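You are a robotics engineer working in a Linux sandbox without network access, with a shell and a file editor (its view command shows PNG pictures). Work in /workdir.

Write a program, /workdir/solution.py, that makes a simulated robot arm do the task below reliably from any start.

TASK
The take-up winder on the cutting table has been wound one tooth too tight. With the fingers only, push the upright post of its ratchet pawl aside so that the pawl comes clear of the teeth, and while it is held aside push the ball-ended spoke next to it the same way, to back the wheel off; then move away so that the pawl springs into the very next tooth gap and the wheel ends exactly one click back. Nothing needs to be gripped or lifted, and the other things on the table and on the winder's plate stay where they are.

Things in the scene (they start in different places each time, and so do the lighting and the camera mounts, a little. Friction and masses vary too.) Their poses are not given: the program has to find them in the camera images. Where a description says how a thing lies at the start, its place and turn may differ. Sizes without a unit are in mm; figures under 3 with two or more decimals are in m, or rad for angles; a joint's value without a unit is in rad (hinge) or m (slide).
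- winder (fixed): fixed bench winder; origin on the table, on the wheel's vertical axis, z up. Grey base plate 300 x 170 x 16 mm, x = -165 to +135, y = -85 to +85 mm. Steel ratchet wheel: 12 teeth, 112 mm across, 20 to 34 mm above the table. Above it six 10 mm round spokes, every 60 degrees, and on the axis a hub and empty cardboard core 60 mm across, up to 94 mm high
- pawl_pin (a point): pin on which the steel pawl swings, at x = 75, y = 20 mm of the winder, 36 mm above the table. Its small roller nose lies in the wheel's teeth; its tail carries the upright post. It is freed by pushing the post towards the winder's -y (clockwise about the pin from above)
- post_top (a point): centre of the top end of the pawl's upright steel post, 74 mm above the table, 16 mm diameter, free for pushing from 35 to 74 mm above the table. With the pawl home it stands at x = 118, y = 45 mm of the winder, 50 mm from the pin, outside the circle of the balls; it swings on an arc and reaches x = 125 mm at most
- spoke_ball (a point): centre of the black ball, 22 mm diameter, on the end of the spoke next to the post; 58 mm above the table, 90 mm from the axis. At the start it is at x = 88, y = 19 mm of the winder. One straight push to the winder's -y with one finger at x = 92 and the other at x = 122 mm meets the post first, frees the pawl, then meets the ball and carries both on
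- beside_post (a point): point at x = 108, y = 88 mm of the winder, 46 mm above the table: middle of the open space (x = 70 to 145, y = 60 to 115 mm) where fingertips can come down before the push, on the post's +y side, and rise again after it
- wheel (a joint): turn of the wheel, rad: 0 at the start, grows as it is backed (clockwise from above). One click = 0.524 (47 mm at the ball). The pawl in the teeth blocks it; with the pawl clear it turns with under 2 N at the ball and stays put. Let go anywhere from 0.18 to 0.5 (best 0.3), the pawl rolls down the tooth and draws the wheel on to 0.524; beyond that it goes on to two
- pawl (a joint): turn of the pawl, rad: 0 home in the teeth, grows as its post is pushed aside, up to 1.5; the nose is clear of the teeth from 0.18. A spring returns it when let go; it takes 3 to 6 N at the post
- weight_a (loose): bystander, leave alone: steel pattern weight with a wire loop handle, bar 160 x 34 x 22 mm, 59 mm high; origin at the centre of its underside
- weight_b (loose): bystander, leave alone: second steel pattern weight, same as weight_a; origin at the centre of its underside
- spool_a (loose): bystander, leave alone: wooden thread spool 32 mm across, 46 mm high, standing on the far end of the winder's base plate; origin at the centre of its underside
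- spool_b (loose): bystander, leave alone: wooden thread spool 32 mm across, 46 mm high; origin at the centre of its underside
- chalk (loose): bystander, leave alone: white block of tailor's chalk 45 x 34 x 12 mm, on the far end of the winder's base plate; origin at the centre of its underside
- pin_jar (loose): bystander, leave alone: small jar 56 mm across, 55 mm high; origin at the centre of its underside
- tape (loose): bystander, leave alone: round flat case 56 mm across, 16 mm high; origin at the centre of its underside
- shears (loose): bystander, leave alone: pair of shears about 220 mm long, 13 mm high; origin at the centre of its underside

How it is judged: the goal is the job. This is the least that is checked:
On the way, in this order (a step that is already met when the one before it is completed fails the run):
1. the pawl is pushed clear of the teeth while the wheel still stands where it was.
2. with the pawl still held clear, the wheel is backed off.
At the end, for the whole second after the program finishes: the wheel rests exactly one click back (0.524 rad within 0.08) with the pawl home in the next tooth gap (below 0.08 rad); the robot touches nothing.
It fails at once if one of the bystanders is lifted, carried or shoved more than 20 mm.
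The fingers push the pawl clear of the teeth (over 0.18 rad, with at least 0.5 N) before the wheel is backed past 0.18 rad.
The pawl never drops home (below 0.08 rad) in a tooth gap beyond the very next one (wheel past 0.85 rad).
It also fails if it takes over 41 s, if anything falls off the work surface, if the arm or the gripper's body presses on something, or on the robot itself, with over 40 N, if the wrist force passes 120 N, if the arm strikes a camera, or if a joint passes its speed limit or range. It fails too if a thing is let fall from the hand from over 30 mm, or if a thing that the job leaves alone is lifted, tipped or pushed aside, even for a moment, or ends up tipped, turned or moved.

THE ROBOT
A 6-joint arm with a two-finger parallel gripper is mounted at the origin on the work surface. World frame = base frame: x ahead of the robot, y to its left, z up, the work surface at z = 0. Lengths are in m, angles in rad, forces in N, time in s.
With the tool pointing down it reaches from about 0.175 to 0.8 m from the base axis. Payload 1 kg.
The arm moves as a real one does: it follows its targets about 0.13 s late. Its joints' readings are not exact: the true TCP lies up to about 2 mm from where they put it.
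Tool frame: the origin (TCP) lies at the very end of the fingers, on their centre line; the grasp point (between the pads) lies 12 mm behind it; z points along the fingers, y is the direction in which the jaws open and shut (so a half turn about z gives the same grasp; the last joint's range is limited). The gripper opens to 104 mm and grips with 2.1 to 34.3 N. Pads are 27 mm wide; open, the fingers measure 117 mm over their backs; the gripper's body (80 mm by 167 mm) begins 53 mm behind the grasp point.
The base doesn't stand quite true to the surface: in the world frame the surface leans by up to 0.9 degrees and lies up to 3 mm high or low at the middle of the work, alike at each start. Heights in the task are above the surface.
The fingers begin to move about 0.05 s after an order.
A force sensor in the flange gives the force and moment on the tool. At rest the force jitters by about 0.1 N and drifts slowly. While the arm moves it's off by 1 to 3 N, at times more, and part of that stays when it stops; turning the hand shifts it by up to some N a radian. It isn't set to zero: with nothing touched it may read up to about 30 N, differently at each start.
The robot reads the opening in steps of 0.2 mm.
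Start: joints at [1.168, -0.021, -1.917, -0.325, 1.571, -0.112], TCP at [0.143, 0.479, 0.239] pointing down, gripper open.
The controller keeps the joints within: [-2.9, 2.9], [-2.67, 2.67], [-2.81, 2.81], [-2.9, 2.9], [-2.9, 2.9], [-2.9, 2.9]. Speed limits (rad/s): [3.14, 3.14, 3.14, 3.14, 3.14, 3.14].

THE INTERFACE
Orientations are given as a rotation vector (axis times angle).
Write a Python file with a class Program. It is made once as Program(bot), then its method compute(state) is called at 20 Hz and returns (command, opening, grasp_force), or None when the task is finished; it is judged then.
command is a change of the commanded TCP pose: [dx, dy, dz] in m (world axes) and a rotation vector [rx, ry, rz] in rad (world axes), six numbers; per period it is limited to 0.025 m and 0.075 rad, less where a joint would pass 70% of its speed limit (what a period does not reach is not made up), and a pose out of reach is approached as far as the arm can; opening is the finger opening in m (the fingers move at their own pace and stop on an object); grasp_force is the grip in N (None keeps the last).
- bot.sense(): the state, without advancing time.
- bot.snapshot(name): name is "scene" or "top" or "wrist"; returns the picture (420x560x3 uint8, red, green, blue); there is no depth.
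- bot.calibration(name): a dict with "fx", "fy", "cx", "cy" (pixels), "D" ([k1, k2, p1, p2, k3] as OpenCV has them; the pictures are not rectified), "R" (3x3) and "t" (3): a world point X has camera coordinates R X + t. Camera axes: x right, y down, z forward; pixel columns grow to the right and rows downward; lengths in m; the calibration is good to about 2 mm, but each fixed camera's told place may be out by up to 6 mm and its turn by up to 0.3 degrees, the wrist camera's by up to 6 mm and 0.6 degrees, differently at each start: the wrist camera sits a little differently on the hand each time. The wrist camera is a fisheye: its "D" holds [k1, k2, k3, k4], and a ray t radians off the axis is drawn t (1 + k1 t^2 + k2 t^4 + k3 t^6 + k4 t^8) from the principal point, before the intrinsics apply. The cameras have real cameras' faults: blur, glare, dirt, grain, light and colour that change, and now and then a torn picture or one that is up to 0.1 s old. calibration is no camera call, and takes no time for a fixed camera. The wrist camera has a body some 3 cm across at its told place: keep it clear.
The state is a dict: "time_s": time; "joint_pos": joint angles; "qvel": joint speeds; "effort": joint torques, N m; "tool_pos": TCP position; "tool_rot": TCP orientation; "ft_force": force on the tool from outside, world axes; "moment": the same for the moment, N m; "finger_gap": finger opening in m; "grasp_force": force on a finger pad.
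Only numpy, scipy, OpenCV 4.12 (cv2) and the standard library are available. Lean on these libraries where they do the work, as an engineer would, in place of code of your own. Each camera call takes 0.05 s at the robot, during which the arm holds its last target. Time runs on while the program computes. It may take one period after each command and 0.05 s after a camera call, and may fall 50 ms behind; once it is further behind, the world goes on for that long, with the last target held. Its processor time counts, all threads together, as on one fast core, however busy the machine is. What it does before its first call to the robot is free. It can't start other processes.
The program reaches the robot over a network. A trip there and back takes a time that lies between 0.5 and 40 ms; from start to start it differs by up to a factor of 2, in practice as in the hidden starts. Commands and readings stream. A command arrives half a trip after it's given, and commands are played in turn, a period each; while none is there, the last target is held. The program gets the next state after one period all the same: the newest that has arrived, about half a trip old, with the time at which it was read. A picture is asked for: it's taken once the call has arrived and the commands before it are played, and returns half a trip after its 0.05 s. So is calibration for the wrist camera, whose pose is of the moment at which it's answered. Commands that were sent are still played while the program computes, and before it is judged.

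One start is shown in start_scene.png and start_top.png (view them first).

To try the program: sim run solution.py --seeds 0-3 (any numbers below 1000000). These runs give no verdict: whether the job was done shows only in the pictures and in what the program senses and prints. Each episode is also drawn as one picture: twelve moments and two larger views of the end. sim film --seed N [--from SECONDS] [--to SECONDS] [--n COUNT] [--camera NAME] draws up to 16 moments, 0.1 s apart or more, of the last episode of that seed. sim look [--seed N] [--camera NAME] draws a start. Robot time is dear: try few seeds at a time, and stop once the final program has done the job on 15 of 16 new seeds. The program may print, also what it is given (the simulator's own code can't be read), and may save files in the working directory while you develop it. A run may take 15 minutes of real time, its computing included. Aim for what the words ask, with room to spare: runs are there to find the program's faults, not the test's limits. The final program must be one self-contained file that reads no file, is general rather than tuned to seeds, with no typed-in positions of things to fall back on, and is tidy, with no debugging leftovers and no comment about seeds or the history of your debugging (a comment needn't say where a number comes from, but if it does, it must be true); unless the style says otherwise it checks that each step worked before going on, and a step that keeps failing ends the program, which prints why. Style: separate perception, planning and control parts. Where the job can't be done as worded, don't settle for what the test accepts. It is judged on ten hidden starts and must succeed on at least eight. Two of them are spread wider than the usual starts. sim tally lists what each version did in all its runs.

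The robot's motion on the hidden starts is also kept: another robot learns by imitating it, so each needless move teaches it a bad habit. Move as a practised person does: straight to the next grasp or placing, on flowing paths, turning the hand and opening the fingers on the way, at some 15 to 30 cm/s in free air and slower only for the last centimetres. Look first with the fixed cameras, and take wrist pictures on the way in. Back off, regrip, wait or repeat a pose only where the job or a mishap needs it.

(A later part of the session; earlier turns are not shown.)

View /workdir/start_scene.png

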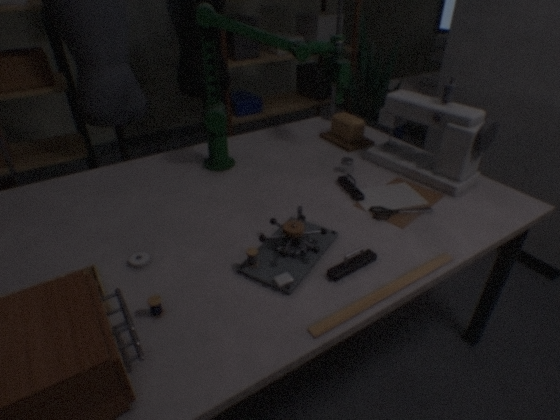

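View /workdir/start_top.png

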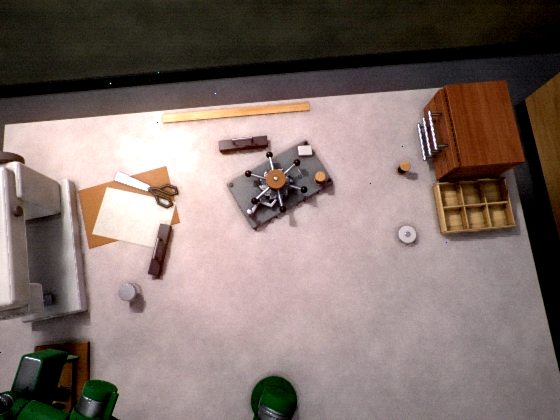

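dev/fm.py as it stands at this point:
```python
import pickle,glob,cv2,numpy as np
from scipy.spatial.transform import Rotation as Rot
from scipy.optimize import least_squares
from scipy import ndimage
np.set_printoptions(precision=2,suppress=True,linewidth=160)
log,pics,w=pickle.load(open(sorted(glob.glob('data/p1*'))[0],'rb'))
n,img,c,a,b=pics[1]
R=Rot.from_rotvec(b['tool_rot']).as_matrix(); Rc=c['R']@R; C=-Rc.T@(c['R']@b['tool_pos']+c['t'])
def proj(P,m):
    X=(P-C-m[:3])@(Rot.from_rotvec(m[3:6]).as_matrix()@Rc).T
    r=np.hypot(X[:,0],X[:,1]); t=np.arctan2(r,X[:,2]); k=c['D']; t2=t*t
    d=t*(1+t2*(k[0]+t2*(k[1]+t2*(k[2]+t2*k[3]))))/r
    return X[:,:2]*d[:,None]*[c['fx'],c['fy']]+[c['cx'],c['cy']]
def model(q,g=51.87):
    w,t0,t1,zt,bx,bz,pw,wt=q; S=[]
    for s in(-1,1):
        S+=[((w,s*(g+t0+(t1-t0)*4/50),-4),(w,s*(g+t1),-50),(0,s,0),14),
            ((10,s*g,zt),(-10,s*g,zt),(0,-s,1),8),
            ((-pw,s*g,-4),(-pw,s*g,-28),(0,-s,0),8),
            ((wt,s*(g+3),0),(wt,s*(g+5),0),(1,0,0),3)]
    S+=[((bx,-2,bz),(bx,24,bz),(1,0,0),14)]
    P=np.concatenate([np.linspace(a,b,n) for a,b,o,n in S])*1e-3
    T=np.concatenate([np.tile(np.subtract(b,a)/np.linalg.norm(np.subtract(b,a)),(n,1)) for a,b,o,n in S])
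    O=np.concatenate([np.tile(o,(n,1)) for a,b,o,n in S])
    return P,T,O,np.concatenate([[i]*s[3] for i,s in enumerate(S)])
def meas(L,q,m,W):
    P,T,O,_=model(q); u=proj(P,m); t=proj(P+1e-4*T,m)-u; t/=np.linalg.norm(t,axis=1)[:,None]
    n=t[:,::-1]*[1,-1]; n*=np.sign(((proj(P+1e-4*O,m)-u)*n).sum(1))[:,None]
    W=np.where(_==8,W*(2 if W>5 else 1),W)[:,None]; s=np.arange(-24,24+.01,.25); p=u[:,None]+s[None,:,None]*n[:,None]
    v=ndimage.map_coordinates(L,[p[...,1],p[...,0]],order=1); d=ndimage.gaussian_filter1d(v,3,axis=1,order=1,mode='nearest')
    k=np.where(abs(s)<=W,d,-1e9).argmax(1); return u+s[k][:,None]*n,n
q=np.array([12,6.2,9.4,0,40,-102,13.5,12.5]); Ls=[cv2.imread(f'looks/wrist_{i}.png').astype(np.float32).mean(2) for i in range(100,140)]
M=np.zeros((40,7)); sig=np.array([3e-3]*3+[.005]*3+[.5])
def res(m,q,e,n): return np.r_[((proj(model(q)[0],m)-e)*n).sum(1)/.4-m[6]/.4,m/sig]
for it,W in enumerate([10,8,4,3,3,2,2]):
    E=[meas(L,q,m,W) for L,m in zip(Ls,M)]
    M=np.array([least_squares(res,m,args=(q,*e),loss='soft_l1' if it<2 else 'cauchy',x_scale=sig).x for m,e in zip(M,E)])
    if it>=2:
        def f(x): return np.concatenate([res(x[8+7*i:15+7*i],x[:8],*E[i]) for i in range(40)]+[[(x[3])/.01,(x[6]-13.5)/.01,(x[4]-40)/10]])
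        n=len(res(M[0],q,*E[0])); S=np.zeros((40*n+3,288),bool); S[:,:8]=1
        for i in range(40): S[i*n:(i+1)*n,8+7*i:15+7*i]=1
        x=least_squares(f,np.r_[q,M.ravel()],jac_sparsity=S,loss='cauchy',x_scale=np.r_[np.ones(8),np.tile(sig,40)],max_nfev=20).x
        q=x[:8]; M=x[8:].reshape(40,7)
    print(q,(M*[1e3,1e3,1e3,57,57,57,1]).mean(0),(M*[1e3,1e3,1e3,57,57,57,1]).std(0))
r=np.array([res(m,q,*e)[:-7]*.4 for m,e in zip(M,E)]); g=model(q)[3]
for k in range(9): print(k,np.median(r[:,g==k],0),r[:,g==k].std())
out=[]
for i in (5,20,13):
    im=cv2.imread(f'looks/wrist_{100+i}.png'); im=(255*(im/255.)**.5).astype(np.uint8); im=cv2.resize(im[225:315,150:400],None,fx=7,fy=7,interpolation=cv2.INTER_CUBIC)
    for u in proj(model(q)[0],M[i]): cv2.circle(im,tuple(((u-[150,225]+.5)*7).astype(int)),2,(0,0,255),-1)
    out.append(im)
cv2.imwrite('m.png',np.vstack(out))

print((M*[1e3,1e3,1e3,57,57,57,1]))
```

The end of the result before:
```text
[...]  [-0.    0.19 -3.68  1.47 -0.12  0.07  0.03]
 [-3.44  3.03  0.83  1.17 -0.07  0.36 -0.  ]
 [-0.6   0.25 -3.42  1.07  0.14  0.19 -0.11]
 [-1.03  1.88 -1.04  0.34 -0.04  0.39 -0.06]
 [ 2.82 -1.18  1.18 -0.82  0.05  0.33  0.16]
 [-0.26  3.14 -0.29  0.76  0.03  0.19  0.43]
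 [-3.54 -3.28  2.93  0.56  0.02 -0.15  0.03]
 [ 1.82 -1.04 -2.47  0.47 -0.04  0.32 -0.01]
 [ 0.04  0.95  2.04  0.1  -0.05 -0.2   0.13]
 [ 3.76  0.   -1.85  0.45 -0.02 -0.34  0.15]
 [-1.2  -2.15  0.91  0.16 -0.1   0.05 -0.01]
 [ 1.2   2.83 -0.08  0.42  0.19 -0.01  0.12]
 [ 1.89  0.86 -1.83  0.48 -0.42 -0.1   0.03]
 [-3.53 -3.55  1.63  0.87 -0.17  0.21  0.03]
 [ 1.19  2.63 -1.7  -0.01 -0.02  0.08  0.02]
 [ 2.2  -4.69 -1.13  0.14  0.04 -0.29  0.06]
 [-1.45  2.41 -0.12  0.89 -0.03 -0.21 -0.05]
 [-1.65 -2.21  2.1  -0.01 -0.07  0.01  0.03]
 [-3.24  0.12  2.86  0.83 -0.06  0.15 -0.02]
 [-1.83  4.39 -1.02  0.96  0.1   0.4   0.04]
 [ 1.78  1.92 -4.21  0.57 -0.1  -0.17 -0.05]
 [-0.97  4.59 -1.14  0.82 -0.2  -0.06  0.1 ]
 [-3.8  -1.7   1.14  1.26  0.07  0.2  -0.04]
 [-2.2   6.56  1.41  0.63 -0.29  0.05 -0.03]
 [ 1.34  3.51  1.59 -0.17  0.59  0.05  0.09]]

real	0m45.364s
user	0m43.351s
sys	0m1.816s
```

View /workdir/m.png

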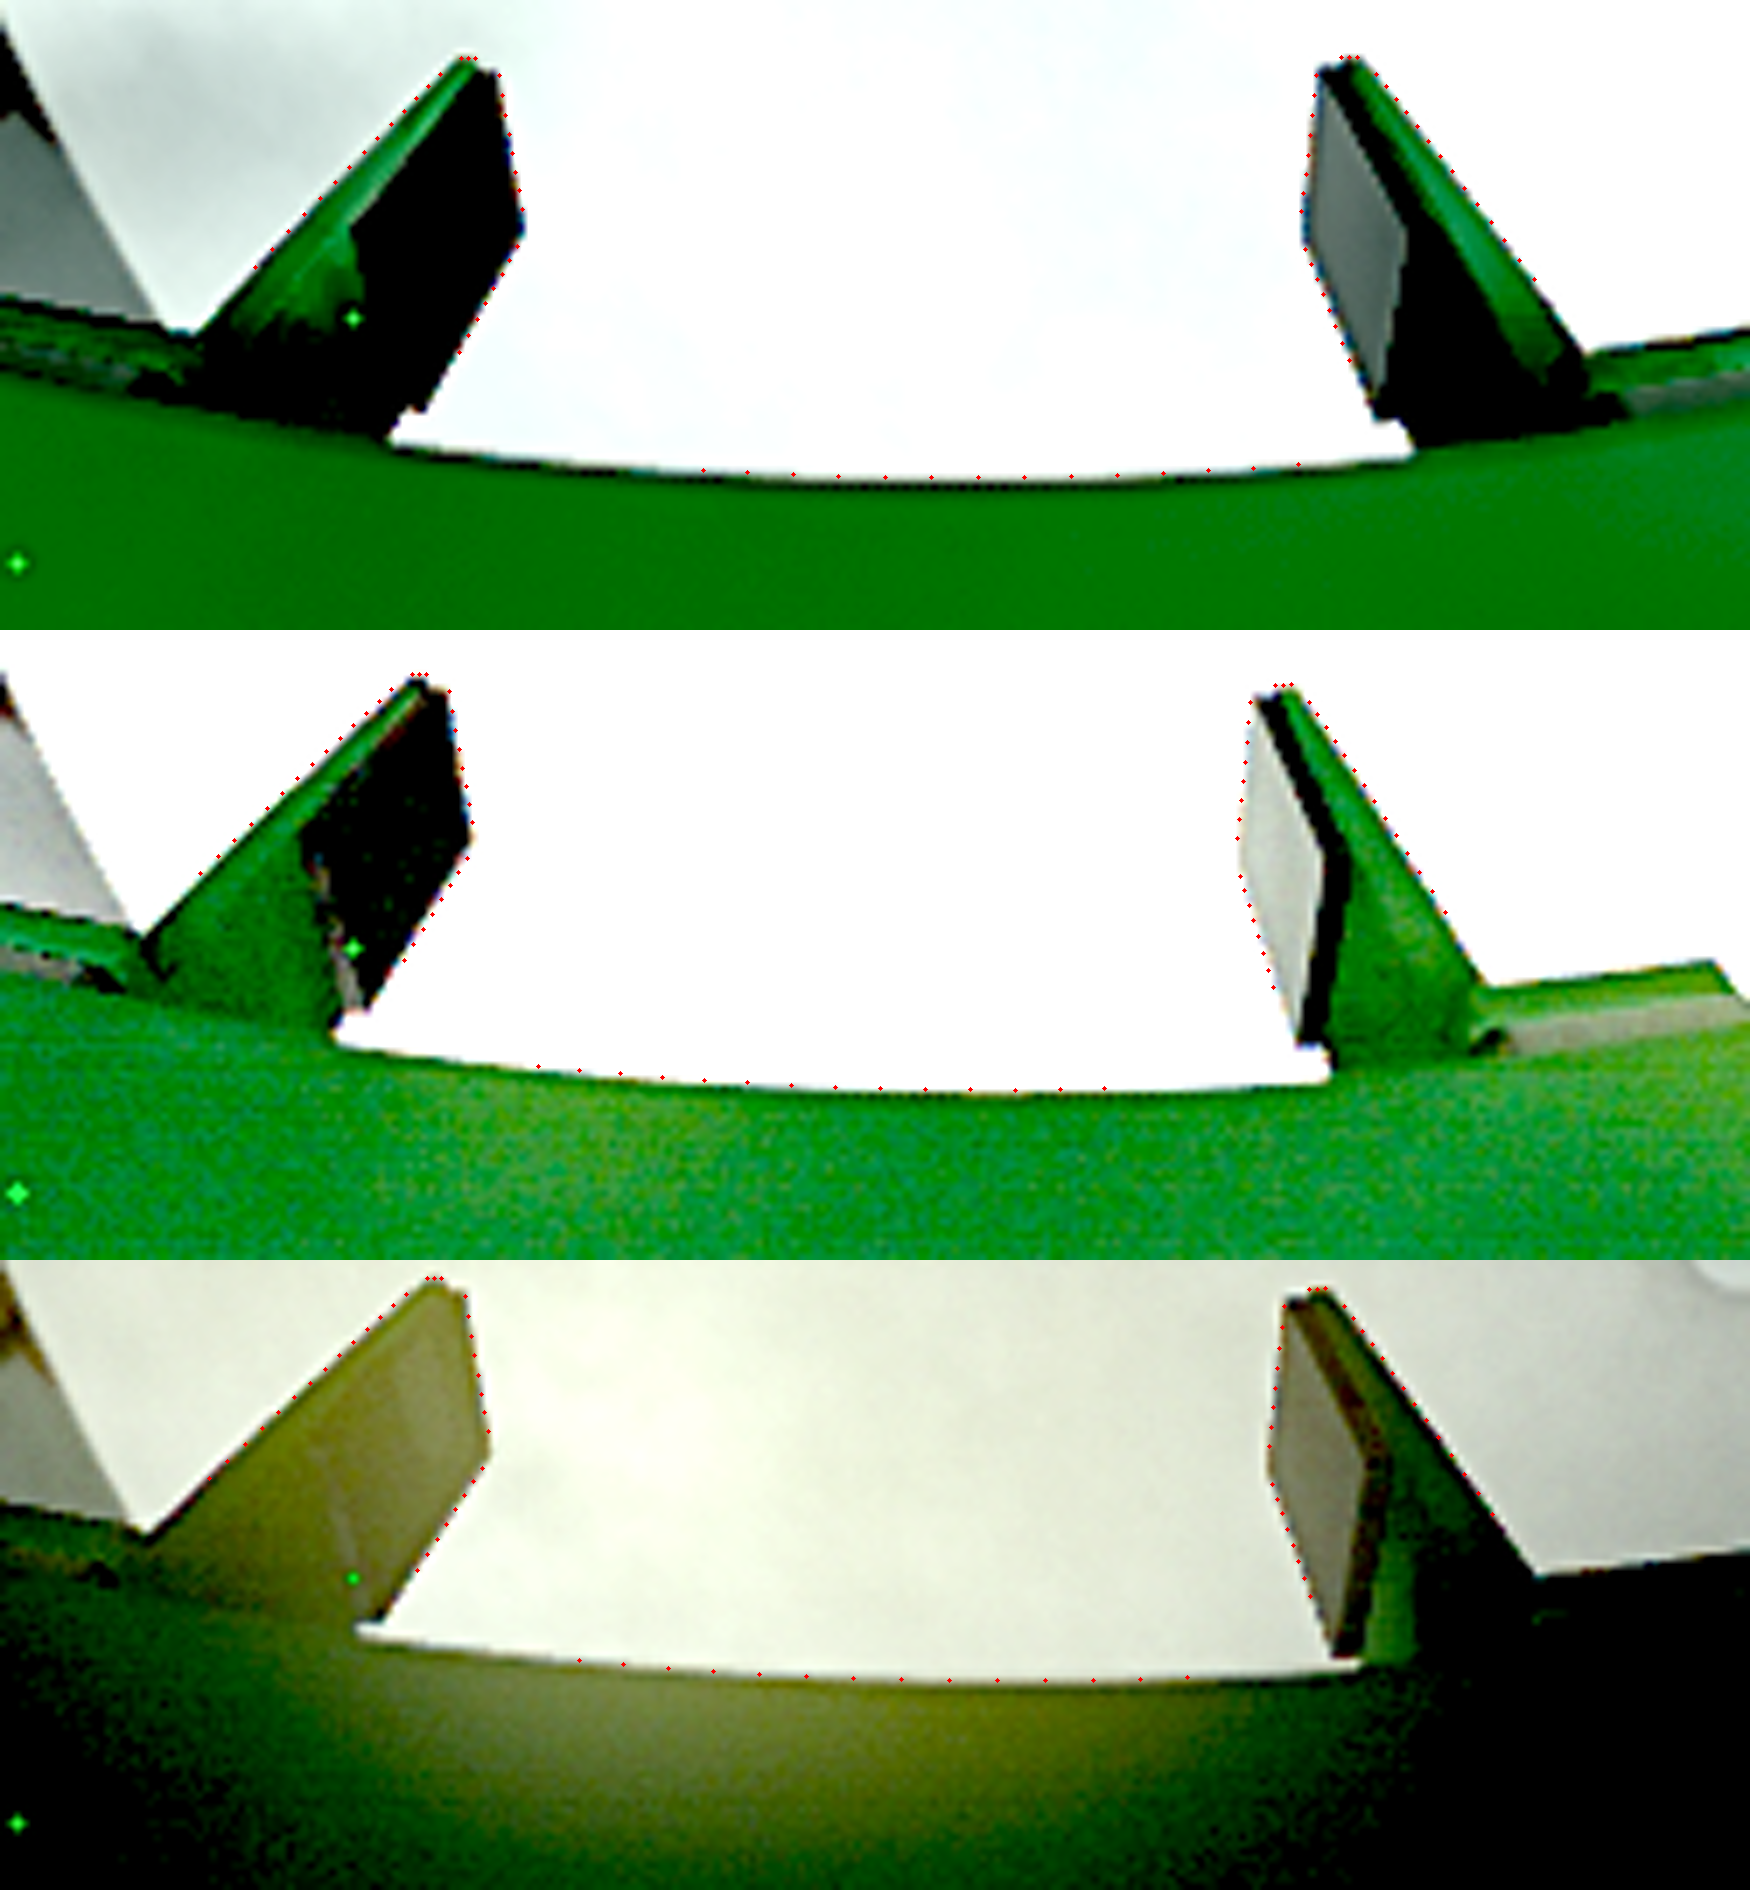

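```bash
cd /workdir; python3 - <<'E'
s=open('dev/fm.py').read()
a=s.index("        def f(x)"); b=s.index("    print(q,(M")
s=s[:a]+'''        for _ in range(4):
            H=np.zeros((8,8)); G=np.zeros(8); keep=[]
            for m,e in zip(M,E):
                r=res(m,q,*e); wt=1/np.sqrt(1+r*r); wt[-7:]=1
                Jq=np.stack([(res(m,q+d,*e)-r)/.01 for d in np.eye(8)*.01],1)*wt[:,None]
                Jm=np.stack([(res(m+d,q,*e)-r)/.01 for d in np.diag(sig)*.01],1)*wt[:,None]
                Pi=np.linalg.pinv(Jm); Q=np.eye(len(r))-Jm@Pi
                H+=Jq.T@Q@Jq; G+=Jq.T@Q@(r*wt); keep.append((Pi,Jq,r*wt))
            dq=-np.linalg.solve(H+np.eye(8)*1e-3,G); q=q+dq
            M=M-np.array([Pi@(r+Jq@dq)*sig for Pi,Jq,r in keep])
        print('sd',np.sqrt(np.diag(np.linalg.inv(H))))
'''+s[b:]
s=s.replace("\nprint((M*[1e3,1e3,1e3,57,57,57,1]))","")
open('dev/fm.py','w').write(s)
E
time python3 dev/fm.py
```

```text
[  12.     6.2    9.4    0.    40.  -102.    13.5   12.5] [-0.54  0.02  0.21  0.24 -0.    0.1   0.11] [2.39 2.82 1.97 0.42 0.43 0.25 0.28]
[  12.     6.2    9.4    0.    40.  -102.    13.5   12.5] [-0.06  0.04 -0.    0.47 -0.01  0.07  0.11] [2.14 2.6  1.93 0.47 0.22 0.27 0.22]
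sd [0.49 0.16 0.14 0.52 1.22 1.28 0.5  0.54]
[ 12.83   6.45   9.42   0.68  25.33 -85.35  12.07  13.87] [-0.02  0.12 -0.04  0.   -0.02  0.02 -0.01] [2.65 2.58 2.32 0.19 0.14 0.22 0.07]
sd [0.49 0.15 0.14 0.51 1.24 1.31 0.5  0.54]
[ 12.85   6.41   9.39   0.58  24.01 -83.97  12.08  13.81] [-0.    0.11 -0.13  0.01 -0.02  0.04 -0.02] [2.71 2.55 2.38 0.18 0.14 0.22 0.07]
sd [0.49 0.15 0.14 0.51 1.26 1.33 0.5  0.54]
[ 12.85   6.4    9.39   0.56  24.38 -84.38  12.05  13.81] [ 0.    0.1  -0.14  0.01 -0.02  0.04 -0.02] [2.69 2.55 2.36 0.18 0.14 0.22 0.07]
sd [0.49 0.15 0.14 0.51 1.25 1.31 0.5  0.54]
[ 12.84   6.4    9.39   0.54  23.88 -83.83  12.05  13.8 ] [ 0.    0.09 -0.15  0.01 -0.02  0.04 -0.02] [2.71 2.56 2.39 0.17 0.14 0.21 0.07]
sd [0.49 0.15 0.14 0.51 1.26 1.32 0.5  0.54]
[ 12.84   6.4    9.41   0.57  24.23 -84.19  12.06  13.82] [-0.    0.1  -0.12  0.01 -0.02  0.04 -0.02] [2.69 2.56 2.37 0.18 0.14 0.22 0.07]
0 [0.02 0.03 0.03 0.03 0.02 0.04 0.03 0.02 0.02 0.02 0.01 0.02 0.02 0.01] 0.11447984978469676
1 [ 0.01 -0.01  0.03 -0.    0.03  0.01  0.02  0.03] 0.15244302310247057
2 [ 0.03  0.03  0.03  0.02  0.02  0.01  0.02 -0.03] 0.13428186563959998
3 [ 0.05 -0.21  0.02] 0.16731602008544913
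4 [ 0.03  0.04  0.02  0.01  0.01  0.02 -0.01  0.03  0.03  0.04  0.01  0.01  0.03  0.04] 0.1157555826841134
5 [0.02 0.01 0.03 0.   0.02 0.02 0.04 0.  ] 0.16358444803470143
6 [0.03 0.03 0.01 0.03 0.03 0.05 0.03 0.03] 0.13834987205162272
7 [ 0.37 -0.09 -0.03] 0.29390400079418577
8 [0.01 0.01 0.01 0.01 0.01 0.01 0.01 0.01 0.01 0.02 0.03 0.02 0.01 0.01] 0.12934399960130905

real	0m17.799s
user	0m16.368s
sys	0m1.142s
```

```bash
cd /workdir; cat > solution.py <<'E'
"""Back the take-up winder off by exactly one click.

The top camera finds the winder.  The wrist camera, whose mount is first corrected
from the outline of the fingers, refines that on the way down.  One straight push
with the fingers a little apart frees the pawl and turns the wheel; the hand then
backs away so that the pawl returns gently and draws the wheel into the next gap.

Units are m, rad, N and s unless a name or comment says otherwise.
"""
from dataclasses import dataclass, replace

import cv2
import numpy as np
from scipy import ndimage, optimize, special
from scipy.spatial.transform import Rotation

# The winder, in its own frame.
PLATE_CORNERS = np.array([[-0.165, -0.085, 0.016], [0.135, -0.085, 0.016],
                          [0.135, 0.085, 0.016], [-0.165, 0.085, 0.016]])
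CORE_RADIUS, CORE_TOP = 0.030, 0.094
BALL_RADIUS, BALL_ORBIT, BALL_HEIGHT = 0.011, 0.090, 0.058
BALL_BEARING = np.arctan2(0.019, 0.088)     # of the ball by the post, with the wheel at 0
SPOKE_PITCH = np.pi / 3
CLICK, CLICK_TOLERANCE = np.pi / 6, 0.08

FINGER_HALF_WIDTH = 0.0135
PERIOD = 0.05


class Failure(Exception):
    """A step that cannot be completed; the message says why."""


# --------------------------------------------------------------------------- geometry

@dataclass(frozen=True)
class Frame:
    """A rigid transform from a thing's own coordinates to its parent's."""
    rot: np.ndarray
    pos: np.ndarray

    @staticmethod
    def of(pos, rotvec):
        return Frame(cv2.Rodrigues(np.array(rotvec, float))[0], np.array(pos, float))

    def __call__(self, points):
        return np.asarray(points) @ self.rot.T + self.pos

    def __matmul__(self, other):
        return Frame(self.rot @ other.rot, self(other.pos))

    def inverse(self):
        return Frame(self.rot.T, -self.rot.T @ self.pos)

    @property
    def yaw(self):
        return np.arctan2(self.rot[1, 0], self.rot[0, 0])


def tool_frame(state):
    return Frame.of(state["tool_pos"], state["tool_rot"])


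def unit(vectors):
    return vectors / np.linalg.norm(vectors, axis=-1, keepdims=True)


def wrap(angle):
    return (angle + np.pi) % (2 * np.pi) - np.pi


def ball_centres(wheel):
    bearing = BALL_BEARING - wheel + SPOKE_PITCH * np.arange(6)
    return np.c_[BALL_ORBIT * np.cos(bearing), BALL_ORBIT * np.sin(bearing),
                 np.full(6, BALL_HEIGHT)]


# ------------------------------------------------------------------------- perception

@dataclass(frozen=True)
class Camera:
    """A lens, and its pose in the world (fixed camera) or on the tool (wrist camera)."""
    matrix: np.ndarray
    distortion: np.ndarray
    pose: Frame

    @staticmethod
    def of(cal):
        matrix = np.array([[cal["fx"], 0, cal["cx"]], [0, cal["fy"], cal["cy"]], [0, 0, 1.0]])
        pose = Frame(np.array(cal["R"], float), np.array(cal["t"], float)).inverse()
        return Camera(matrix, np.array(cal["D"], float), pose)

    def project(self, points):
        lens = cv2.fisheye if len(self.distortion) == 4 else cv2
        local = self.pose.inverse()(points).reshape(-1, 1, 3)
        pixels = lens.projectPoints(local, np.zeros(3), np.zeros(3), self.matrix, self.distortion)[0]
        return pixels.reshape(np.shape(points)[:-1] + (2,))

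    def seen_from(self, frame):
        """The same camera, with its pose given in the coordinates of `frame`."""
        return replace(self, pose=frame.inverse() @ self.pose)


def grey(picture):
    return cv2.cvtColor(picture, cv2.COLOR_RGB2GRAY).astype(np.float32)


def sample(image, pixels):
    return ndimage.map_coordinates(image, [pixels[..., 1], pixels[..., 0]], order=1, mode="nearest")


# An outline is an array (n, 3, 3): for each sample a point, the edge's direction
# there, and a direction that leads from the dark thing to the lighter background.

def straight_outline(start, end, outward, count):
    points = np.linspace(start, end, count)
    return np.stack(np.broadcast_arrays(points, unit(points[-1] - points[0]), outward), axis=1)


def plate_outline(count=24):
    sides = []
    for start, end in zip(PLATE_CORNERS, np.roll(PLATE_CORNERS, -1, axis=0)):
        inset = 0.06 * (end - start)
        sides.append(straight_outline(start + inset, end - inset,
                                      unit(np.cross(inset, [0, 0, 1])), count))
    return np.concatenate(sides)


def balls_outline(wheel, eye, count=20):
    """The rims of the six balls as seen from `eye`, but for the part by the spoke."""
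    centres = ball_centres(wheel)
    sight = unit(centres - eye)
    across = unit(np.cross(sight, centres * [1, 1, 0]))[:, None]
    away = np.cross(across, sight[:, None])
    angle = np.linspace(-2.4, 2.4, count)[:, None]
    outward = away * np.cos(angle) + across * np.sin(angle)
    along = across * np.cos(angle) - away * np.sin(angle)
    points = centres[:, None] + BALL_RADIUS * outward
    return np.stack([points, along, outward], axis=2).reshape(-1, 3, 3)


def hand_outline(gap):
    """The open hand's silhouette in the tool frame, as measured in wrist pictures."""
    edges = [((24.2, -2, -84.2), (24.2, 24, -84.2), (1, 0, 0), 14)]             # body; all in mm
    for side in (-1, 1):
        def at(x, depth, z):
            return x, side * (500 * gap + depth), z
        edges += [(at(12.8, 6.6, -4), at(12.8, 9.4, -50), (0, side, 0), 14),    # finger's back
                  (at(13.8, 3, 0), at(13.8, 5, 0), (1, 0, 0), 3),               # finger's tip
                  (at(10, 0, 0.6), at(-10, 0, 0.6), (0, -side, 1), 8),          # pad's end
                  (at(-12.1, 0, -4), at(-12.1, 0, -28), (0, -side, 0), 8)]      # pad's far side
    return np.concatenate([straight_outline(np.divide(start, 1000), np.divide(end, 1000), out, count)
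                           for start, end, out, count in edges])


def project_outline(camera, outline):
    """Pixels of an outline's samples, and its outward normals in the picture."""
    points, along, outward = outline.transpose(1, 0, 2)
    pixels, ahead, outside = camera.project(np.array([points, points + 1e-4 * along,
                                                      points + 1e-4 * outward]))
    normals = unit(ahead - pixels)[:, ::-1] * [1, -1]
    return pixels, normals * np.sign(np.sum((outside - pixels) * normals, 1, keepdims=True))


class EdgePicture:
    """A picture's dark-to-light edges, and the fitting of outlines to them."""
    FAINT = 3.0         # grey levels per pixel
    SCATTER = 0.5       # of a good edge, in pixels

    def __init__(self, picture):
        smooth = cv2.GaussianBlur(grey(picture), (0, 0), 0.8)
        self.gradient = [cv2.Scharr(smooth, cv2.CV_32F, *axis, scale=1 / 32)
                         for axis in ((1, 0), (0, 1))]

    def slope(self, pixels, normals):
        return sum(sample(g, pixels) * normals[..., k] for k, g in enumerate(self.gradient))

    def match(self, pixels, normals):
        """How well an outline lies on edges, from -1 to 1."""
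        return np.tanh(self.slope(pixels, normals) / (3 * self.FAINT)).mean(axis=-1)

    def best_shift(self, pixels, normals, reach):
        steps = np.arange(-reach, reach + 1, 2.0)
        shifts = np.stack(np.meshgrid(steps, steps), axis=-1).reshape(-1, 2)
        return shifts[self.match(pixels + shifts[:, None], normals).argmax()]

    def nearby_edges(self, pixels, normals, reach):
        """The strongest edge within `reach` pixels along each normal, and its weight."""
        steps = np.arange(-reach, reach + 0.1, 0.25)
        line = pixels[:, None] + steps[:, None] * normals[:, None]
        slope = self.slope(line, normals[:, None])
        best = slope.argmax(axis=1)
        is_peak = (best > 0) & (best < len(steps) - 1)
        weight = is_peak * np.tanh(np.maximum(slope.max(axis=1), 0) / (2 * self.FAINT))
        return line[np.arange(len(best)), best], weight

    def fit(self, model, spread, shift, reaches):
        """Fit `model`, which maps parameters to a camera and an outline.

        The parameters are expected within `spread` of zero, and the outline near
        `shift` pixels from where zero puts it.  Returns the parameters and, for each
        sample, how well an edge supports it (0 to 1).
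        """
        def misses(x):
            camera, outline = model(x[:-1] * spread)
            glare = 0.3 * x[-1]     # glare and blur move all edges in or out alike
            return (np.sum((camera.project(outline[:, 0]) - edges) * normals, 1) - glare) / self.SCATTER

        x = np.zeros(len(spread) + 1)
        for reach in reaches:
            pixels, normals = project_outline(*model(x[:-1] * spread))
            edges, weight = self.nearby_edges(pixels + shift, normals, reach)
            x = optimize.least_squares(lambda x: np.r_[weight * misses(x), x], x, loss="cauchy",
                                       f_scale=reach / 2, x_scale="jac", ftol=1e-2, max_nfev=6).x
            shift = 0
        return x[:-1] * spread, weight * (np.abs(misses(x)) < 2)


def find_winder(picture, camera):
    """The winder's frame from a fixed camera's picture, or None if it is not plain to see."""
    cell, corner, cells = 0.003, np.array([0.15, -0.6]), (250, 400)     # the table within reach
    brightness = np.log(grey(picture) + 15)

    # Dark, ball-sized spots in a plan view at the height of the balls.
    to_camera = camera.pose.inverse()
    from_plan = np.c_[cell * to_camera.rot[:, :2], to_camera([*corner, BALL_HEIGHT])]
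    maps = cv2.initUndistortRectifyMap(camera.matrix, camera.distortion, None,
                                       np.linalg.inv(from_plan), cells, cv2.CV_32FC1)
    plan = cv2.remap(brightness, *maps, cv2.INTER_LINEAR, borderMode=cv2.BORDER_REPLICATE)
    spots = cv2.morphologyEx(cv2.GaussianBlur(plan, (0, 0), 1), cv2.MORPH_BLACKHAT,
                             cv2.getStructuringElement(cv2.MORPH_ELLIPSE, (9, 9)))
    margin = round(BALL_ORBIT / cell)
    spots = np.pad(np.sqrt(cv2.GaussianBlur(spots, (0, 0), 1)), margin)

    # For each turn, the best place for a ring of six such spots.  The plate's outline
    # confirms it and tells which of the six spokes is the one by the post.
    rim = plate_outline()
    sides = np.array([rim[:, 0] + 0.012 * rim[:, 2], rim[:, 0] - 0.008 * rim[:, 2]])
    rings = []
    for turn in np.arange(0, SPOKE_PITCH, np.radians(2)):
        offsets = margin + np.rint(ball_centres(-turn)[:, :2] / cell).astype(int)
        votes = sum(spots[j:j + cells[1], i:i + cells[0]] for i, j in offsets) / 6
        _, ring, _, place = cv2.minMaxLoc(votes)
        rings.append((ring, turn, place))
    candidates = []
    for ring, turn, place in sorted(rings, reverse=True)[:4]:
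        for yaw in turn + SPOKE_PITCH * np.arange(6):
            frame = Frame.of([*(corner + cell * np.array(place)), 0], [0, 0, yaw])
            outside, inside = sample(brightness, camera.project(frame(sides)))
            plate = np.clip((outside - inside) / 0.2, -1, 1).mean()
            candidates.append((ring, plate, frame))
    ring, plate, frame = max(candidates, key=lambda c: c[0] + c[1])
    return frame if ring > 0.35 and plate > 0.5 else None


def correct_mount(picture, camera, gap):
    """The wrist camera with its pose on the tool fitted to the open hand, or None."""
    edges, outline = EdgePicture(picture), hand_outline(gap)

    def model(x):
        return replace(camera, pose=camera.pose @ Frame.of(x[:3], x[3:])), outline

    spread = np.repeat([0.003, 0.004], 3)
    x, support = edges.fit(model, spread, 0, reaches=(14, 8, 4, 2))
    return model(x)[0] if support.mean() > 0.6 and np.all(np.abs(x) < 4 * spread) else None


@dataclass(frozen=True)
class Sighting:
    winder: Frame
    wheel: float        # known only up to a whole number of spoke pitches


def unobstructed(points, camera, winder_on_tool, gap):
    """Which of the winder's points neither its core nor the hand hides from the camera."""
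    eye = winder_on_tool.inverse()(camera.pose.pos)
    clear = np.ones(len(points), bool)
    for height in (CORE_TOP, CORE_TOP - 0.025):
        crossing = eye + (points - eye) * (eye[2] - height) / (eye[2] - points[:, 2:])
        clear &= np.linalg.norm(crossing[:, :2], axis=1) > CORE_RADIUS + 0.002
    eye = camera.pose.pos
    rays = winder_on_tool(points) - eye
    crossing = eye + rays * (FINGER_HALF_WIDTH - eye[0]) / np.minimum(rays[:, :1], -1e-6)
    by_fingers = np.abs(crossing[:, 1]) < gap / 2 + 0.014
    return clear & (crossing[:, 2] > np.where(by_fingers, 0.004, -0.055))


def sight_winder(picture, camera, state, winder, wheel_turns, reach):
    """Fit the winder to a wrist picture; None if the picture does not bear the fit out.

    `winder` is its expected frame, good to `reach` pixels, and `wheel_turns` are the
    turns of the wheel to consider.
    """
    edges, tool = EdgePicture(picture), tool_frame(state)
    on_tool = tool.inverse() @ winder
    expected = camera.seen_from(on_tool)

    def visible(outline):
        return unobstructed(outline[:, 0], camera, on_tool, state["finger_gap"])

    def ball_match(turn):
        outline = balls_outline(turn, expected.pose.pos)
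        pixels, normals = project_outline(expected, outline[visible(outline)])
        return max(edges.match(pixels + [[[0, 0]], [[2, 0]], [[-2, 0]], [[0, 2]], [[0, -2]]], normals))

    wheel = max(wheel_turns, key=ball_match)
    plate = plate_outline()
    plate = plate[visible(plate)]
    in_view = visible(balls_outline(wheel, expected.pose.pos))

    def model(x):
        balls = balls_outline(wheel + x[6], expected.pose.pos)[in_view]
        return expected.seen_from(Frame.of(x[:3], x[3:6])), np.concatenate([plate, balls])

    spread = np.array([0.008, 0.008, 0.008, 0.01, 0.01, 0.03, 0.02])
    shift = edges.best_shift(*project_outline(*model(np.zeros(7))), reach)
    x, support = edges.fit(model, spread, shift, reaches=(6, 3, 2))
    if support[len(plate):].mean() < 0.3 or support[:len(plate)].mean() < 0.2:
        return None
    return Sighting(winder @ Frame.of(x[:3], x[3:6]), wheel + x[6])


# --------------------------------------------------------------------------- planning

# A hand pose is [x, y, z, yaw], pointing down.  Places are in the winder's frame.
OPENING, GRIP = 0.024, 20.0
LANE_X = 0.106          # one finger meets the post, the other the ball
ENTRY_Y = 0.088         # middle of the open space beside the post
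PUSH_Z, HOVER_Z, CLEAR_Z = 0.046, 0.150, 0.120
RELEASE_TURN = 0.32     # how far the wheel is backed before the pawl is let go
RELEASE_RANGE = (0.23, 0.48)


@dataclass(frozen=True)
class Pace:
    speed: float
    ramp: float         # time taken to reach that speed, and again to stop


TRAVEL, DESCEND, RISE = Pace(0.28, 0.6), Pace(0.13, 0.4), Pace(0.18, 0.4)
PUSH, WITHDRAW, ADJUST = Pace(0.06, 0.35), Pace(0.07, 0.35), Pace(0.06, 0.17)
TURN_RATE = 1.1


def hand_pose(winder, y, z):
    """The hand in the pushing lane, jaws along the winder's x and camera leading."""
    place = winder([LANE_X, y, z])
    bearing = np.arctan2(place[1], place[0])
    return np.r_[place, bearing + wrap(winder.yaw - np.pi / 2 - bearing)]


def push_depth(wheel):
    """The TCP's y at which the finger has carried the ball to this turn of the wheel."""
    return ball_centres(wheel)[0, 1] + BALL_RADIUS + FINGER_HALF_WIDTH


class Stroke:
    """A straight move that speeds up and slows down smoothly."""

    def __init__(self, change, pace, start):
        self.change, self.ramp, self.start = change, pace.ramp, start
        self.span = max(np.linalg.norm(change[:3]) / pace.speed, abs(change[3]) / TURN_RATE, pace.ramp)
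        self.end = start + self.span + self.ramp

    def _run_up(self, t):
        inside = np.clip(t, 0, self.ramp)
        return (inside - self.ramp / np.pi * np.sin(np.pi * inside / self.ramp)) / 2 + max(t - self.ramp, 0)

    def at(self, time):
        t = time - self.start
        return self.change * (self._run_up(t) - self._run_up(t - self.span)) / self.span


class Path:
    """A sum of strokes; where they overlap in time, the corners are rounded."""

    def __init__(self, pose):
        self.origin, self.strokes, self.time = pose, [], 0.0

    @property
    def pose(self):
        return self.origin + sum(stroke.at(self.time) for stroke in self.strokes)

    @property
    def time_left(self):
        return max((stroke.end - self.time for stroke in self.strokes), default=0.0)

    def head_for(self, goal, pace):
        """Start a stroke now that makes the path end at `goal`."""
        present_goal = self.origin + sum(stroke.change for stroke in self.strokes)
        self.strokes.append(Stroke(goal - present_goal, pace, self.time))

    def halt(self):
        self.origin, self.strokes = self.pose, []


# ---------------------------------------------------------------------------- control

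class Arm:
    """Turns a path into commands, making up for the arm's sag and watching the force."""
    LAG = 0.185         # from the state that a command answers until the arm is there
    FORCE_LIMIT = 15.0

    def __init__(self, state):
        tool = tool_frame(state)
        self.state = state
        self.path = Path(np.r_[tool.pos, tool.yaw])
        self.sent_pos, self.sent_rot = tool.pos, Rotation.from_matrix(tool.rot)
        self.history = [np.r_[state["time_s"], tool.pos]]
        self.sag = np.zeros(3)
        self.zero_force()

    def zero_force(self):
        self.rest_force = np.array(self.state["ft_force"])

    @property
    def blocked(self):
        return np.linalg.norm(self.state["ft_force"] - self.rest_force) > self.FORCE_LIMIT

    def _update_sag(self):
        times, *axes = np.transpose(self.history)
        when = self.state["time_s"] - self.LAG + np.array([-PERIOD, 0, PERIOD])
        before, due, after = np.transpose([np.interp(when, times, axis) for axis in axes])
        speed = np.linalg.norm(after - before) / (2 * PERIOD)
        gain = 0.2 * special.expit((0.09 - speed) / 0.02)       # at speed, lag hides the sag
        self.sag = np.clip(self.sag + gain * (self.state["tool_pos"] - due - self.sag), -0.01, 0.01)

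    def step(self):
        """The command for the next period."""
        self._update_sag()
        self.path.time += PERIOD
        pose = self.path.pose
        pos, rot = pose[:3] - self.sag, Rotation.from_euler("xz", [np.pi, pose[3]])
        command = np.r_[pos - self.sent_pos, (rot * self.sent_rot.inv()).as_rotvec()]
        self.sent_pos, self.sent_rot = pos, rot
        self.history = self.history[-20:] + [np.r_[self.state["time_s"], pos]]
        return command, OPENING, GRIP

    def follow(self, until_left=0.0, guarded=False):
        """Run the path until this much of its time is left; False if the force stopped it."""
        while self.path.time_left > until_left:
            if guarded and self.blocked:
                self.path.halt()
                return False
            yield self.step()
        return True

    def run_for(self, duration):
        for _ in range(round(duration / PERIOD)):
            yield self.step()


# ------------------------------------------------------------------------------- task

class Program:
    """Runs the job's steps, which are generators that yield one command per period."""
    ATTEMPTS = 3
    PICTURES = 4
    ANY_TURN = np.arange(-0.2, SPOKE_PITCH - 0.2, 0.035)

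    def __init__(self, bot):
        self.bot = bot
        self.job = self.run()
        self.arm = self.camera = self.winder = None

    def compute(self, state):
        self.arm = self.arm or Arm(state)
        self.arm.state = state
        return next(self.job, None)

    def run(self):
        try:
            self.survey()
            for _ in range(self.ATTEMPTS):
                if (yield from self.attempt()):
                    print("Done: the wheel is one click back.")
                    return
            raise Failure(f"the wheel did not go back in {self.ATTEMPTS} attempts")
        except Failure as failure:
            print(f"Stopped: {failure}.")

    def attempt(self):
        """One push.  False if the wheel is still where it started, so another is in order."""
        backed = False
        try:
            if (yield from self.come_down()):
                backed = yield from self.push()
        except Failure:
            yield from self.withdraw()
            raise
        yield from self.withdraw()
        for _ in range(self.PICTURES):
            wheel = self.look(self.ANY_TURN).wheel
            if abs(wheel - CLICK) < CLICK_TOLERANCE:
                return True
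            if abs(wheel) < CLICK_TOLERANCE and not backed:
                return False
            yield from self.arm.run_for(0.3)
        raise Failure(f"the spokes rest at {wheel:.2f} rad, not one click back")

    def first_result(self, name, interpret, complaint):
        """Take pictures until `interpret` makes something of one."""
        for _ in range(self.PICTURES):
            result = interpret(self.bot.snapshot(name))
            if result is not None:
                return result
        raise Failure(complaint)

    def survey(self):
        top = Camera.of(self.bot.calibration("top"))
        self.winder = self.first_result("top", lambda picture: find_winder(picture, top),
                                        "the top camera does not show the winder")
        told = Camera.of(self.bot.calibration("wrist"))
        state = self.bot.sense()
        told = told.seen_from(tool_frame(state))
        self.camera = self.first_result(
            "wrist", lambda picture: correct_mount(picture, told, state["finger_gap"]),
            "the wrist camera does not show the fingers")

    def look(self, wheel_turns, reach=6):
        return self.first_result(
            "wrist", lambda picture: sight_winder(picture, self.camera, self.bot.sense(),
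                                                  self.winder, wheel_turns, reach),
            "the wrist camera does not show the winder where it is expected")

    def come_down(self):
        """Bring the fingertips down beside the post; False if they meet something."""
        arm, path = self.arm, self.arm.path
        path.head_for(hand_pose(self.winder, ENTRY_Y, HOVER_Z), TRAVEL)
        yield from arm.follow(until_left=0.45)
        path.head_for(hand_pose(self.winder, ENTRY_Y, PUSH_Z), DESCEND)
        yield from arm.run_for(0.55)

        # The hand sinks fast here, so this picture cannot be trusted for the height.
        seen = self.look([0.0], reach=20).winder
        self.winder = replace(seen, pos=np.r_[seen.pos[:2], self.winder.pos[2]])
        path.head_for(hand_pose(self.winder, ENTRY_Y, PUSH_Z), ADJUST)
        arm.zero_force()
        if not (yield from arm.follow(guarded=True)):
            print("The fingers met something on the way down.")
            return False
        self.winder = self.look([0.0], reach=8).winder
        path.head_for(hand_pose(self.winder, ENTRY_Y, PUSH_Z), ADJUST)
        return True

    def push(self):
        """Push post and ball along the lane; True if the wheel is far enough back."""
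        depth = push_depth(RELEASE_TURN)
        self.arm.zero_force()
        for _ in range(2):
            self.arm.path.head_for(hand_pose(self.winder, depth, PUSH_Z), PUSH)
            if not (yield from self.arm.follow(guarded=True)):
                print("The push was blocked.")
                return False
            wheel = self.look(self.ANY_TURN).wheel
            if wheel > RELEASE_RANGE[1]:
                raise Failure(f"the wheel ran on to {wheel:.2f} rad")
            if wheel > RELEASE_RANGE[0]:
                return True
            print(f"The wheel is only {wheel:.2f} rad back.")
            if wheel < CLICK_TOLERANCE:
                break
            depth -= min(BALL_ORBIT * (RELEASE_TURN - wheel), 0.012)
        return False

    def withdraw(self):
        """Back along the lane, letting the pawl return against the finger, then rise."""
        path = self.arm.path
        path.halt()
        height = self.winder.inverse()(path.pose[:3])[2]
        path.head_for(hand_pose(self.winder, ENTRY_Y - 0.005, height), WITHDRAW)
        yield from self.arm.follow(until_left=0.3)
        path.head_for(hand_pose(self.winder, ENTRY_Y - 0.005, CLEAR_Z), RISE)
        yield from self.arm.follow()
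E
cat > dev/off.py <<'E'
import sys; sys.path.insert(0,'/workdir')
import pickle,glob,time,cv2,numpy as np, solution as S
cv2.setNumThreads(1)
np.set_printoptions(precision=2,suppress=True,linewidth=160)
last={}
def trace(fn):
    def t(fr,ev,arg):
        if ev=='return' and fr.f_code.co_name==fn: last.clear(); last.update(fr.f_locals)
    return t
def call(f,*a):
    t=time.process_time(); f(*a); t=time.process_time()-t
    sys.setprofile(trace(f.__name__)); r=f(*a); sys.setprofile(None); return r,t
if __name__=='__main__':
  fs=sorted(glob.glob('data/p1*'))
  log,pics,w=pickle.load(open(fs[1],'rb'))
  top=S.Camera.of(pics[0][2]); told=S.Camera.of(pics[1][2]).seen_from(S.tool_frame(pics[1][4]))
  for i in range(100,140):
    r,t=call(S.find_winder,cv2.imread(f'looks/top_{i}.png')[...,::-1].copy(),top); l=dict(last)
    alt=max(c[1] for c in l['candidates'] if abs(S.wrap(c[2].yaw-l['frame'].yaw))>.5)
    m,t2=call(S.correct_mount,cv2.imread(f'looks/wrist_{i}.png')[...,::-1].copy(),told,.10374)
    print(i,r is not None,l['frame'].pos[:2],np.array([l['frame'].yaw,l['ring'],l['plate'],alt]),round(t,3),'|',m is not None,last['x']*[1e3,1e3,1e3,57,57,57],last['support'].mean().round(2),round(t2,3))
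  for f in fs:
    log,pics,w=pickle.load(open(f,'rb'))
    W=S.find_winder(pics[0][1],S.Camera.of(pics[0][2])); cam=S.correct_mount(pics[1][1],told,.10374)
    print('top',W([.106,.03,.046])*1e3,np.degrees(W.yaw))
    for k in (2,3,4):
      for turns,reach in (([0.],20),(S.Program.ANY_TURN,6)):
        s,t=call(S.sight_winder,pics[k][1],cam,pics[k][4],W if reach==20 else s.winder,turns,reach); n=len(last['plate'])
        print(s.winder([.106,.03,.046])*1e3,np.degrees(s.winder.yaw).round(2),s.winder.rot[:2,2]*57,round(s.wheel,3),last['support'][:n].mean().round(2),last['support'][n:].mean().round(2),last['shift'],round(t,3))
E
OMP_NUM_THREADS=1 OPENBLAS_NUM_THREADS=1 python3 dev/off.py
```

```text
100 True [ 0.65 -0.07] [0.87 1.12 0.96 0.46] 0.379 | True [ 0.77 -3.74  0.27  0.04 -0.08 -0.28] 1.0 0.265
101 True [ 0.53 -0.2 ] [1.47 1.15 0.92 0.56] 0.338 | True [-0.1  -2.49  1.58  0.28 -0.05  0.22] 1.0 0.027
102 True [ 0.52 -0.03] [1.47 1.04 0.96 0.47] 0.086 | True [ 1.18  3.61 -3.8   0.1  -0.08  0.03] 1.0 0.036
103 True [ 0.71 -0.1 ] [2.13 1.   0.97 0.5 ] 0.035 | True [-2.51 -1.72 -0.57  0.3   0.01 -0.11] 1.0 0.053
104 True [ 0.61 -0.06] [1.05 1.21 0.95 0.57] 0.038 | True [ 1.72 -3.17  1.1   0.11 -0.05 -0.16] 1.0 0.044
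105 True [ 0.56 -0.06] [1.29 0.98 0.93 0.4 ] 0.039 | True [-5.4   0.8   1.94  0.1   0.16  0.31] 1.0 0.055
106 True [ 0.67 -0.14] [1.47 1.17 0.94 0.44] 0.027 | True [-0.66  0.12  2.77  0.11  0.13  0.07] 1.0 0.044
107 True [ 0.6  -0.11] [1.71 1.15 0.94 0.4 ] 0.028 | True [-1.25  0.24 -1.15  0.01  0.08  0.43] 1.0 0.039
108 True [ 0.68 -0.03] [1.36 0.91 0.87 0.33] 0.027 | True [ 0.89 -2.97 -3.55  0.1  -0.02 -0.13] 1.0 0.037
109 True [ 0.7  -0.06] [1.26 1.08 0.9  0.55] 0.031 | True [-5.53  0.96  1.9  -0.05 -0.06 -0.56] 1.0 0.034
110 True [ 0.71 -0.07] [1.47 0.97 0.94 0.61] 0.023 | True [-0.01 -4.2   2.52  0.02  0.03 -0.05] 1.0 0.057
111 True [ 0.57 -0.15] [1.78 1.07 0.92 0.56] 0.023 | True [-0.59 -1.89  0.76  0.12  0.    0.46] 1.0 0.03
112 True [0.52 0.06] [1.05 1.06 0.91 0.4 ] 0.026 | True [-2.92  0.3   1.9  -0.   -0.04  0.25] 1.0 0.034
113 True [ 0.55 -0.16] [1.57 1.09 0.92 0.43] 0.027 | True [-0.38  4.68  2.17  0.03 -0.09 -0.4 ] 1.0 0.037
114 True [ 0.61 -0.2 ] [1.71 1.11 0.91 0.53] 0.023 | True [ 0.32 -1.07 -2.78  0.06 -0.02  0.15] 1.0 0.028
115 True [ 0.6  -0.12] [1.88 0.7  0.83 0.36] 0.025 | True [ 0.32  2.9  -4.19 -0.31  0.07 -0.06] 1.0 0.037
116 True [ 0.68 -0.01] [2.02 0.74 0.87 0.49] 0.051 | True [ 3.    4.54  1.28 -0.07  0.07 -0.41] 1.0 0.042
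117 True [ 0.65 -0.23] [1.29 1.24 0.86 0.47] 0.035 | True [ 0.07  3.44 -3.95  0.04 -0.07 -0.16] 1.0 0.041
118 True [ 0.52 -0.05] [1.12 0.9  0.8  0.31] 0.041 | True [ 2.06  2.42 -1.14  0.53  0.03 -0.23] 1.0 0.068
119 True [0.56 0.03] [0.98 1.05 0.93 0.41] 0.108 | True [-1.33 -4.98  1.3   0.63 -0.03 -0.38] 1.0 0.057
120 True [ 0.68 -0.09] [2.09 1.12 0.96 0.52] 0.035 | True [ 2.85  0.85 -0.25 -0.09  0.08 -0.16] 0.99 0.033
121 True [ 0.64 -0.21] [1.68 1.09 0.91 0.51] 0.027 | True [-3.59  2.87  3.71  0.09  0.07  0.08] 1.0 0.061
122 True [ 0.54 -0.1 ] [1.19 1.16 0.94 0.36] 0.032 | True [-0.89 -0.57 -2.97  0.16  0.   -0.29] 1.0 0.037
123 True [ 0.49 -0.3 ] [0.94 0.75 0.95 0.48] 0.035 | True [ 0.73 -1.53  2.52  0.07  0.08  0.1 ] 1.0 0.036
124 True [ 0.53 -0.1 ] [1.57 1.15 0.92 0.57] 0.032 | True [ 0.14 -3.78 -2.04 -0.22 -0.02  0.36] 1.0 0.04
125 True [ 0.59 -0.19] [1.08 0.92 0.9  0.49] 0.032 | True [-1.92  1.08  1.34  0.41  0.02 -0.02] 1.0 0.053
126 True [0.63 0.05] [2.2  1.1  0.79 0.43] 0.032 | True [ 2.6  -1.6  -0.07 -0.11 -0.14  0.  ] 1.0 0.039
127 True [ 0.59 -0.13] [2.16 0.75 0.9  0.57] 0.031 | True [ 1.06 -1.15 -1.97  0.07  0.32  0.06] 1.0 0.03
128 True [0.66 0.03] [1.5  1.14 0.94 0.56] 0.057 | True [-3.32  4.11  2.18  0.09  0.07 -0.21] 1.0 0.037
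129 True [ 0.58 -0.22] [2.06 0.95 0.96 0.54] 0.033 | True [ 2.52 -0.51 -2.03  0.51  0.04 -0.11] 1.0 0.058
130 True [ 0.49 -0.22] [1.36 1.14 0.97 0.43] 0.03 | True [-4.7  -2.15 -1.36  0.23 -0.07  0.25] 0.97 0.045
131 True [ 0.56 -0.14] [0.77 1.15 0.93 0.52] 0.025 | True [ 2.36  2.38  0.05 -0.05  0.07  0.27] 1.0 0.044
132 True [ 0.6  -0.12] [1.92 1.19 0.96 0.44] 0.034 | True [-2.09  0.33  2.63  0.21  0.04  0.02] 1.0 0.041
133 True [ 0.51 -0.17] [1.33 1.13 0.95 0.49] 0.082 | True [ 0.14  2.61  3.75 -0.13  0.03 -0.21] 0.93 0.035
134 True [ 0.62 -0.08] [1.85 1.14 0.88 0.55] 0.03 | True [ 4.03  3.44 -1.04  0.03  0.   -0.43] 1.0 0.044
135 True [ 0.62 -0.15] [2.06 1.04 0.94 0.47] 0.028 | True [ 2.05  0.94 -4.96  0.38  0.07  0.21] 1.0 0.05
136 True [ 0.54 -0.12] [1.57 1.15 0.91 0.41] 0.032 | True [ 4.65  2.24 -1.24  0.02  0.14  0.01] 1.0 0.033
137 True [ 0.65 -0.26] [1.5  1.18 0.92 0.48] 0.08 | True [-1.66  5.09  1.71 -0.06 -0.08 -0.15] 1.0 0.037
138 True [0.63 0.01] [2.02 1.19 0.91 0.42] 0.089 | True [ 6.22  2.24  1.94  0.1   0.34 -0.17] 1.0 0.048
139 True [0.61 0.04] [1.26 1.1  0.97 0.35] 0.039 | True [ 2.38 -3.52  1.68  0.04 -0.31 -0.32] 1.0 0.054
top [500.39 179.    46.  ] 122.0
[504.05 173.48  46.09] 120.3 [-0.04 -0.49] -0.012 0.86 0.62 [4. 2.] 0.218
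[504.05 173.52  45.94] 120.28 [-0.09 -0.46] -0.012 0.85 0.62 [0. 0.] 0.077
[503.77 173.4   46.63] 120.36 [-0.04 -0.49] -0.014 0.78 0.64 [6. 2.] 0.081
[503.75 173.45  46.68] 120.35 [-0.07 -0.51] -0.014 0.79 0.64 [0. 0.] 0.067
[504.11 173.38  46.78] 120.26 [ 0.19 -0.36] -0.014 0.72 0.8 [6. 4.] 0.076
[504.16 173.45  46.81] 120.2 [ 0.14 -0.38] -0.016 0.74 0.79 [0. 0.] 0.068
top [597.02  64.8   46.  ] 59.99999999999999
[589.99  66.48  46.79] 60.06 [-0.46 -0.06] -0.016 0.64 0.97 [2. 4.] 0.236
[590.04  66.45  46.8 ] 60.05 [-0.49 -0.05] -0.017 0.64 0.97 [0. 0.] 0.078
[588.92  67.3   46.15] 60.49 [-0.27  0.01] -0.01 0.69 0.97 [2. 6.] 0.07
[589.09  67.3   46.21] 60.42 [-0.29  0.05] -0.011 0.69 0.98 [0. 0.] 0.074
[588.68  67.39  46.39] 60.56 [-0.15 -0.12] -0.009 0.66 0.93 [2. 6.] 0.082
[588.68  67.38  46.31] 60.59 [-0.21 -0.07] -0.008 0.68 0.93 [0. 0.] 0.092
```

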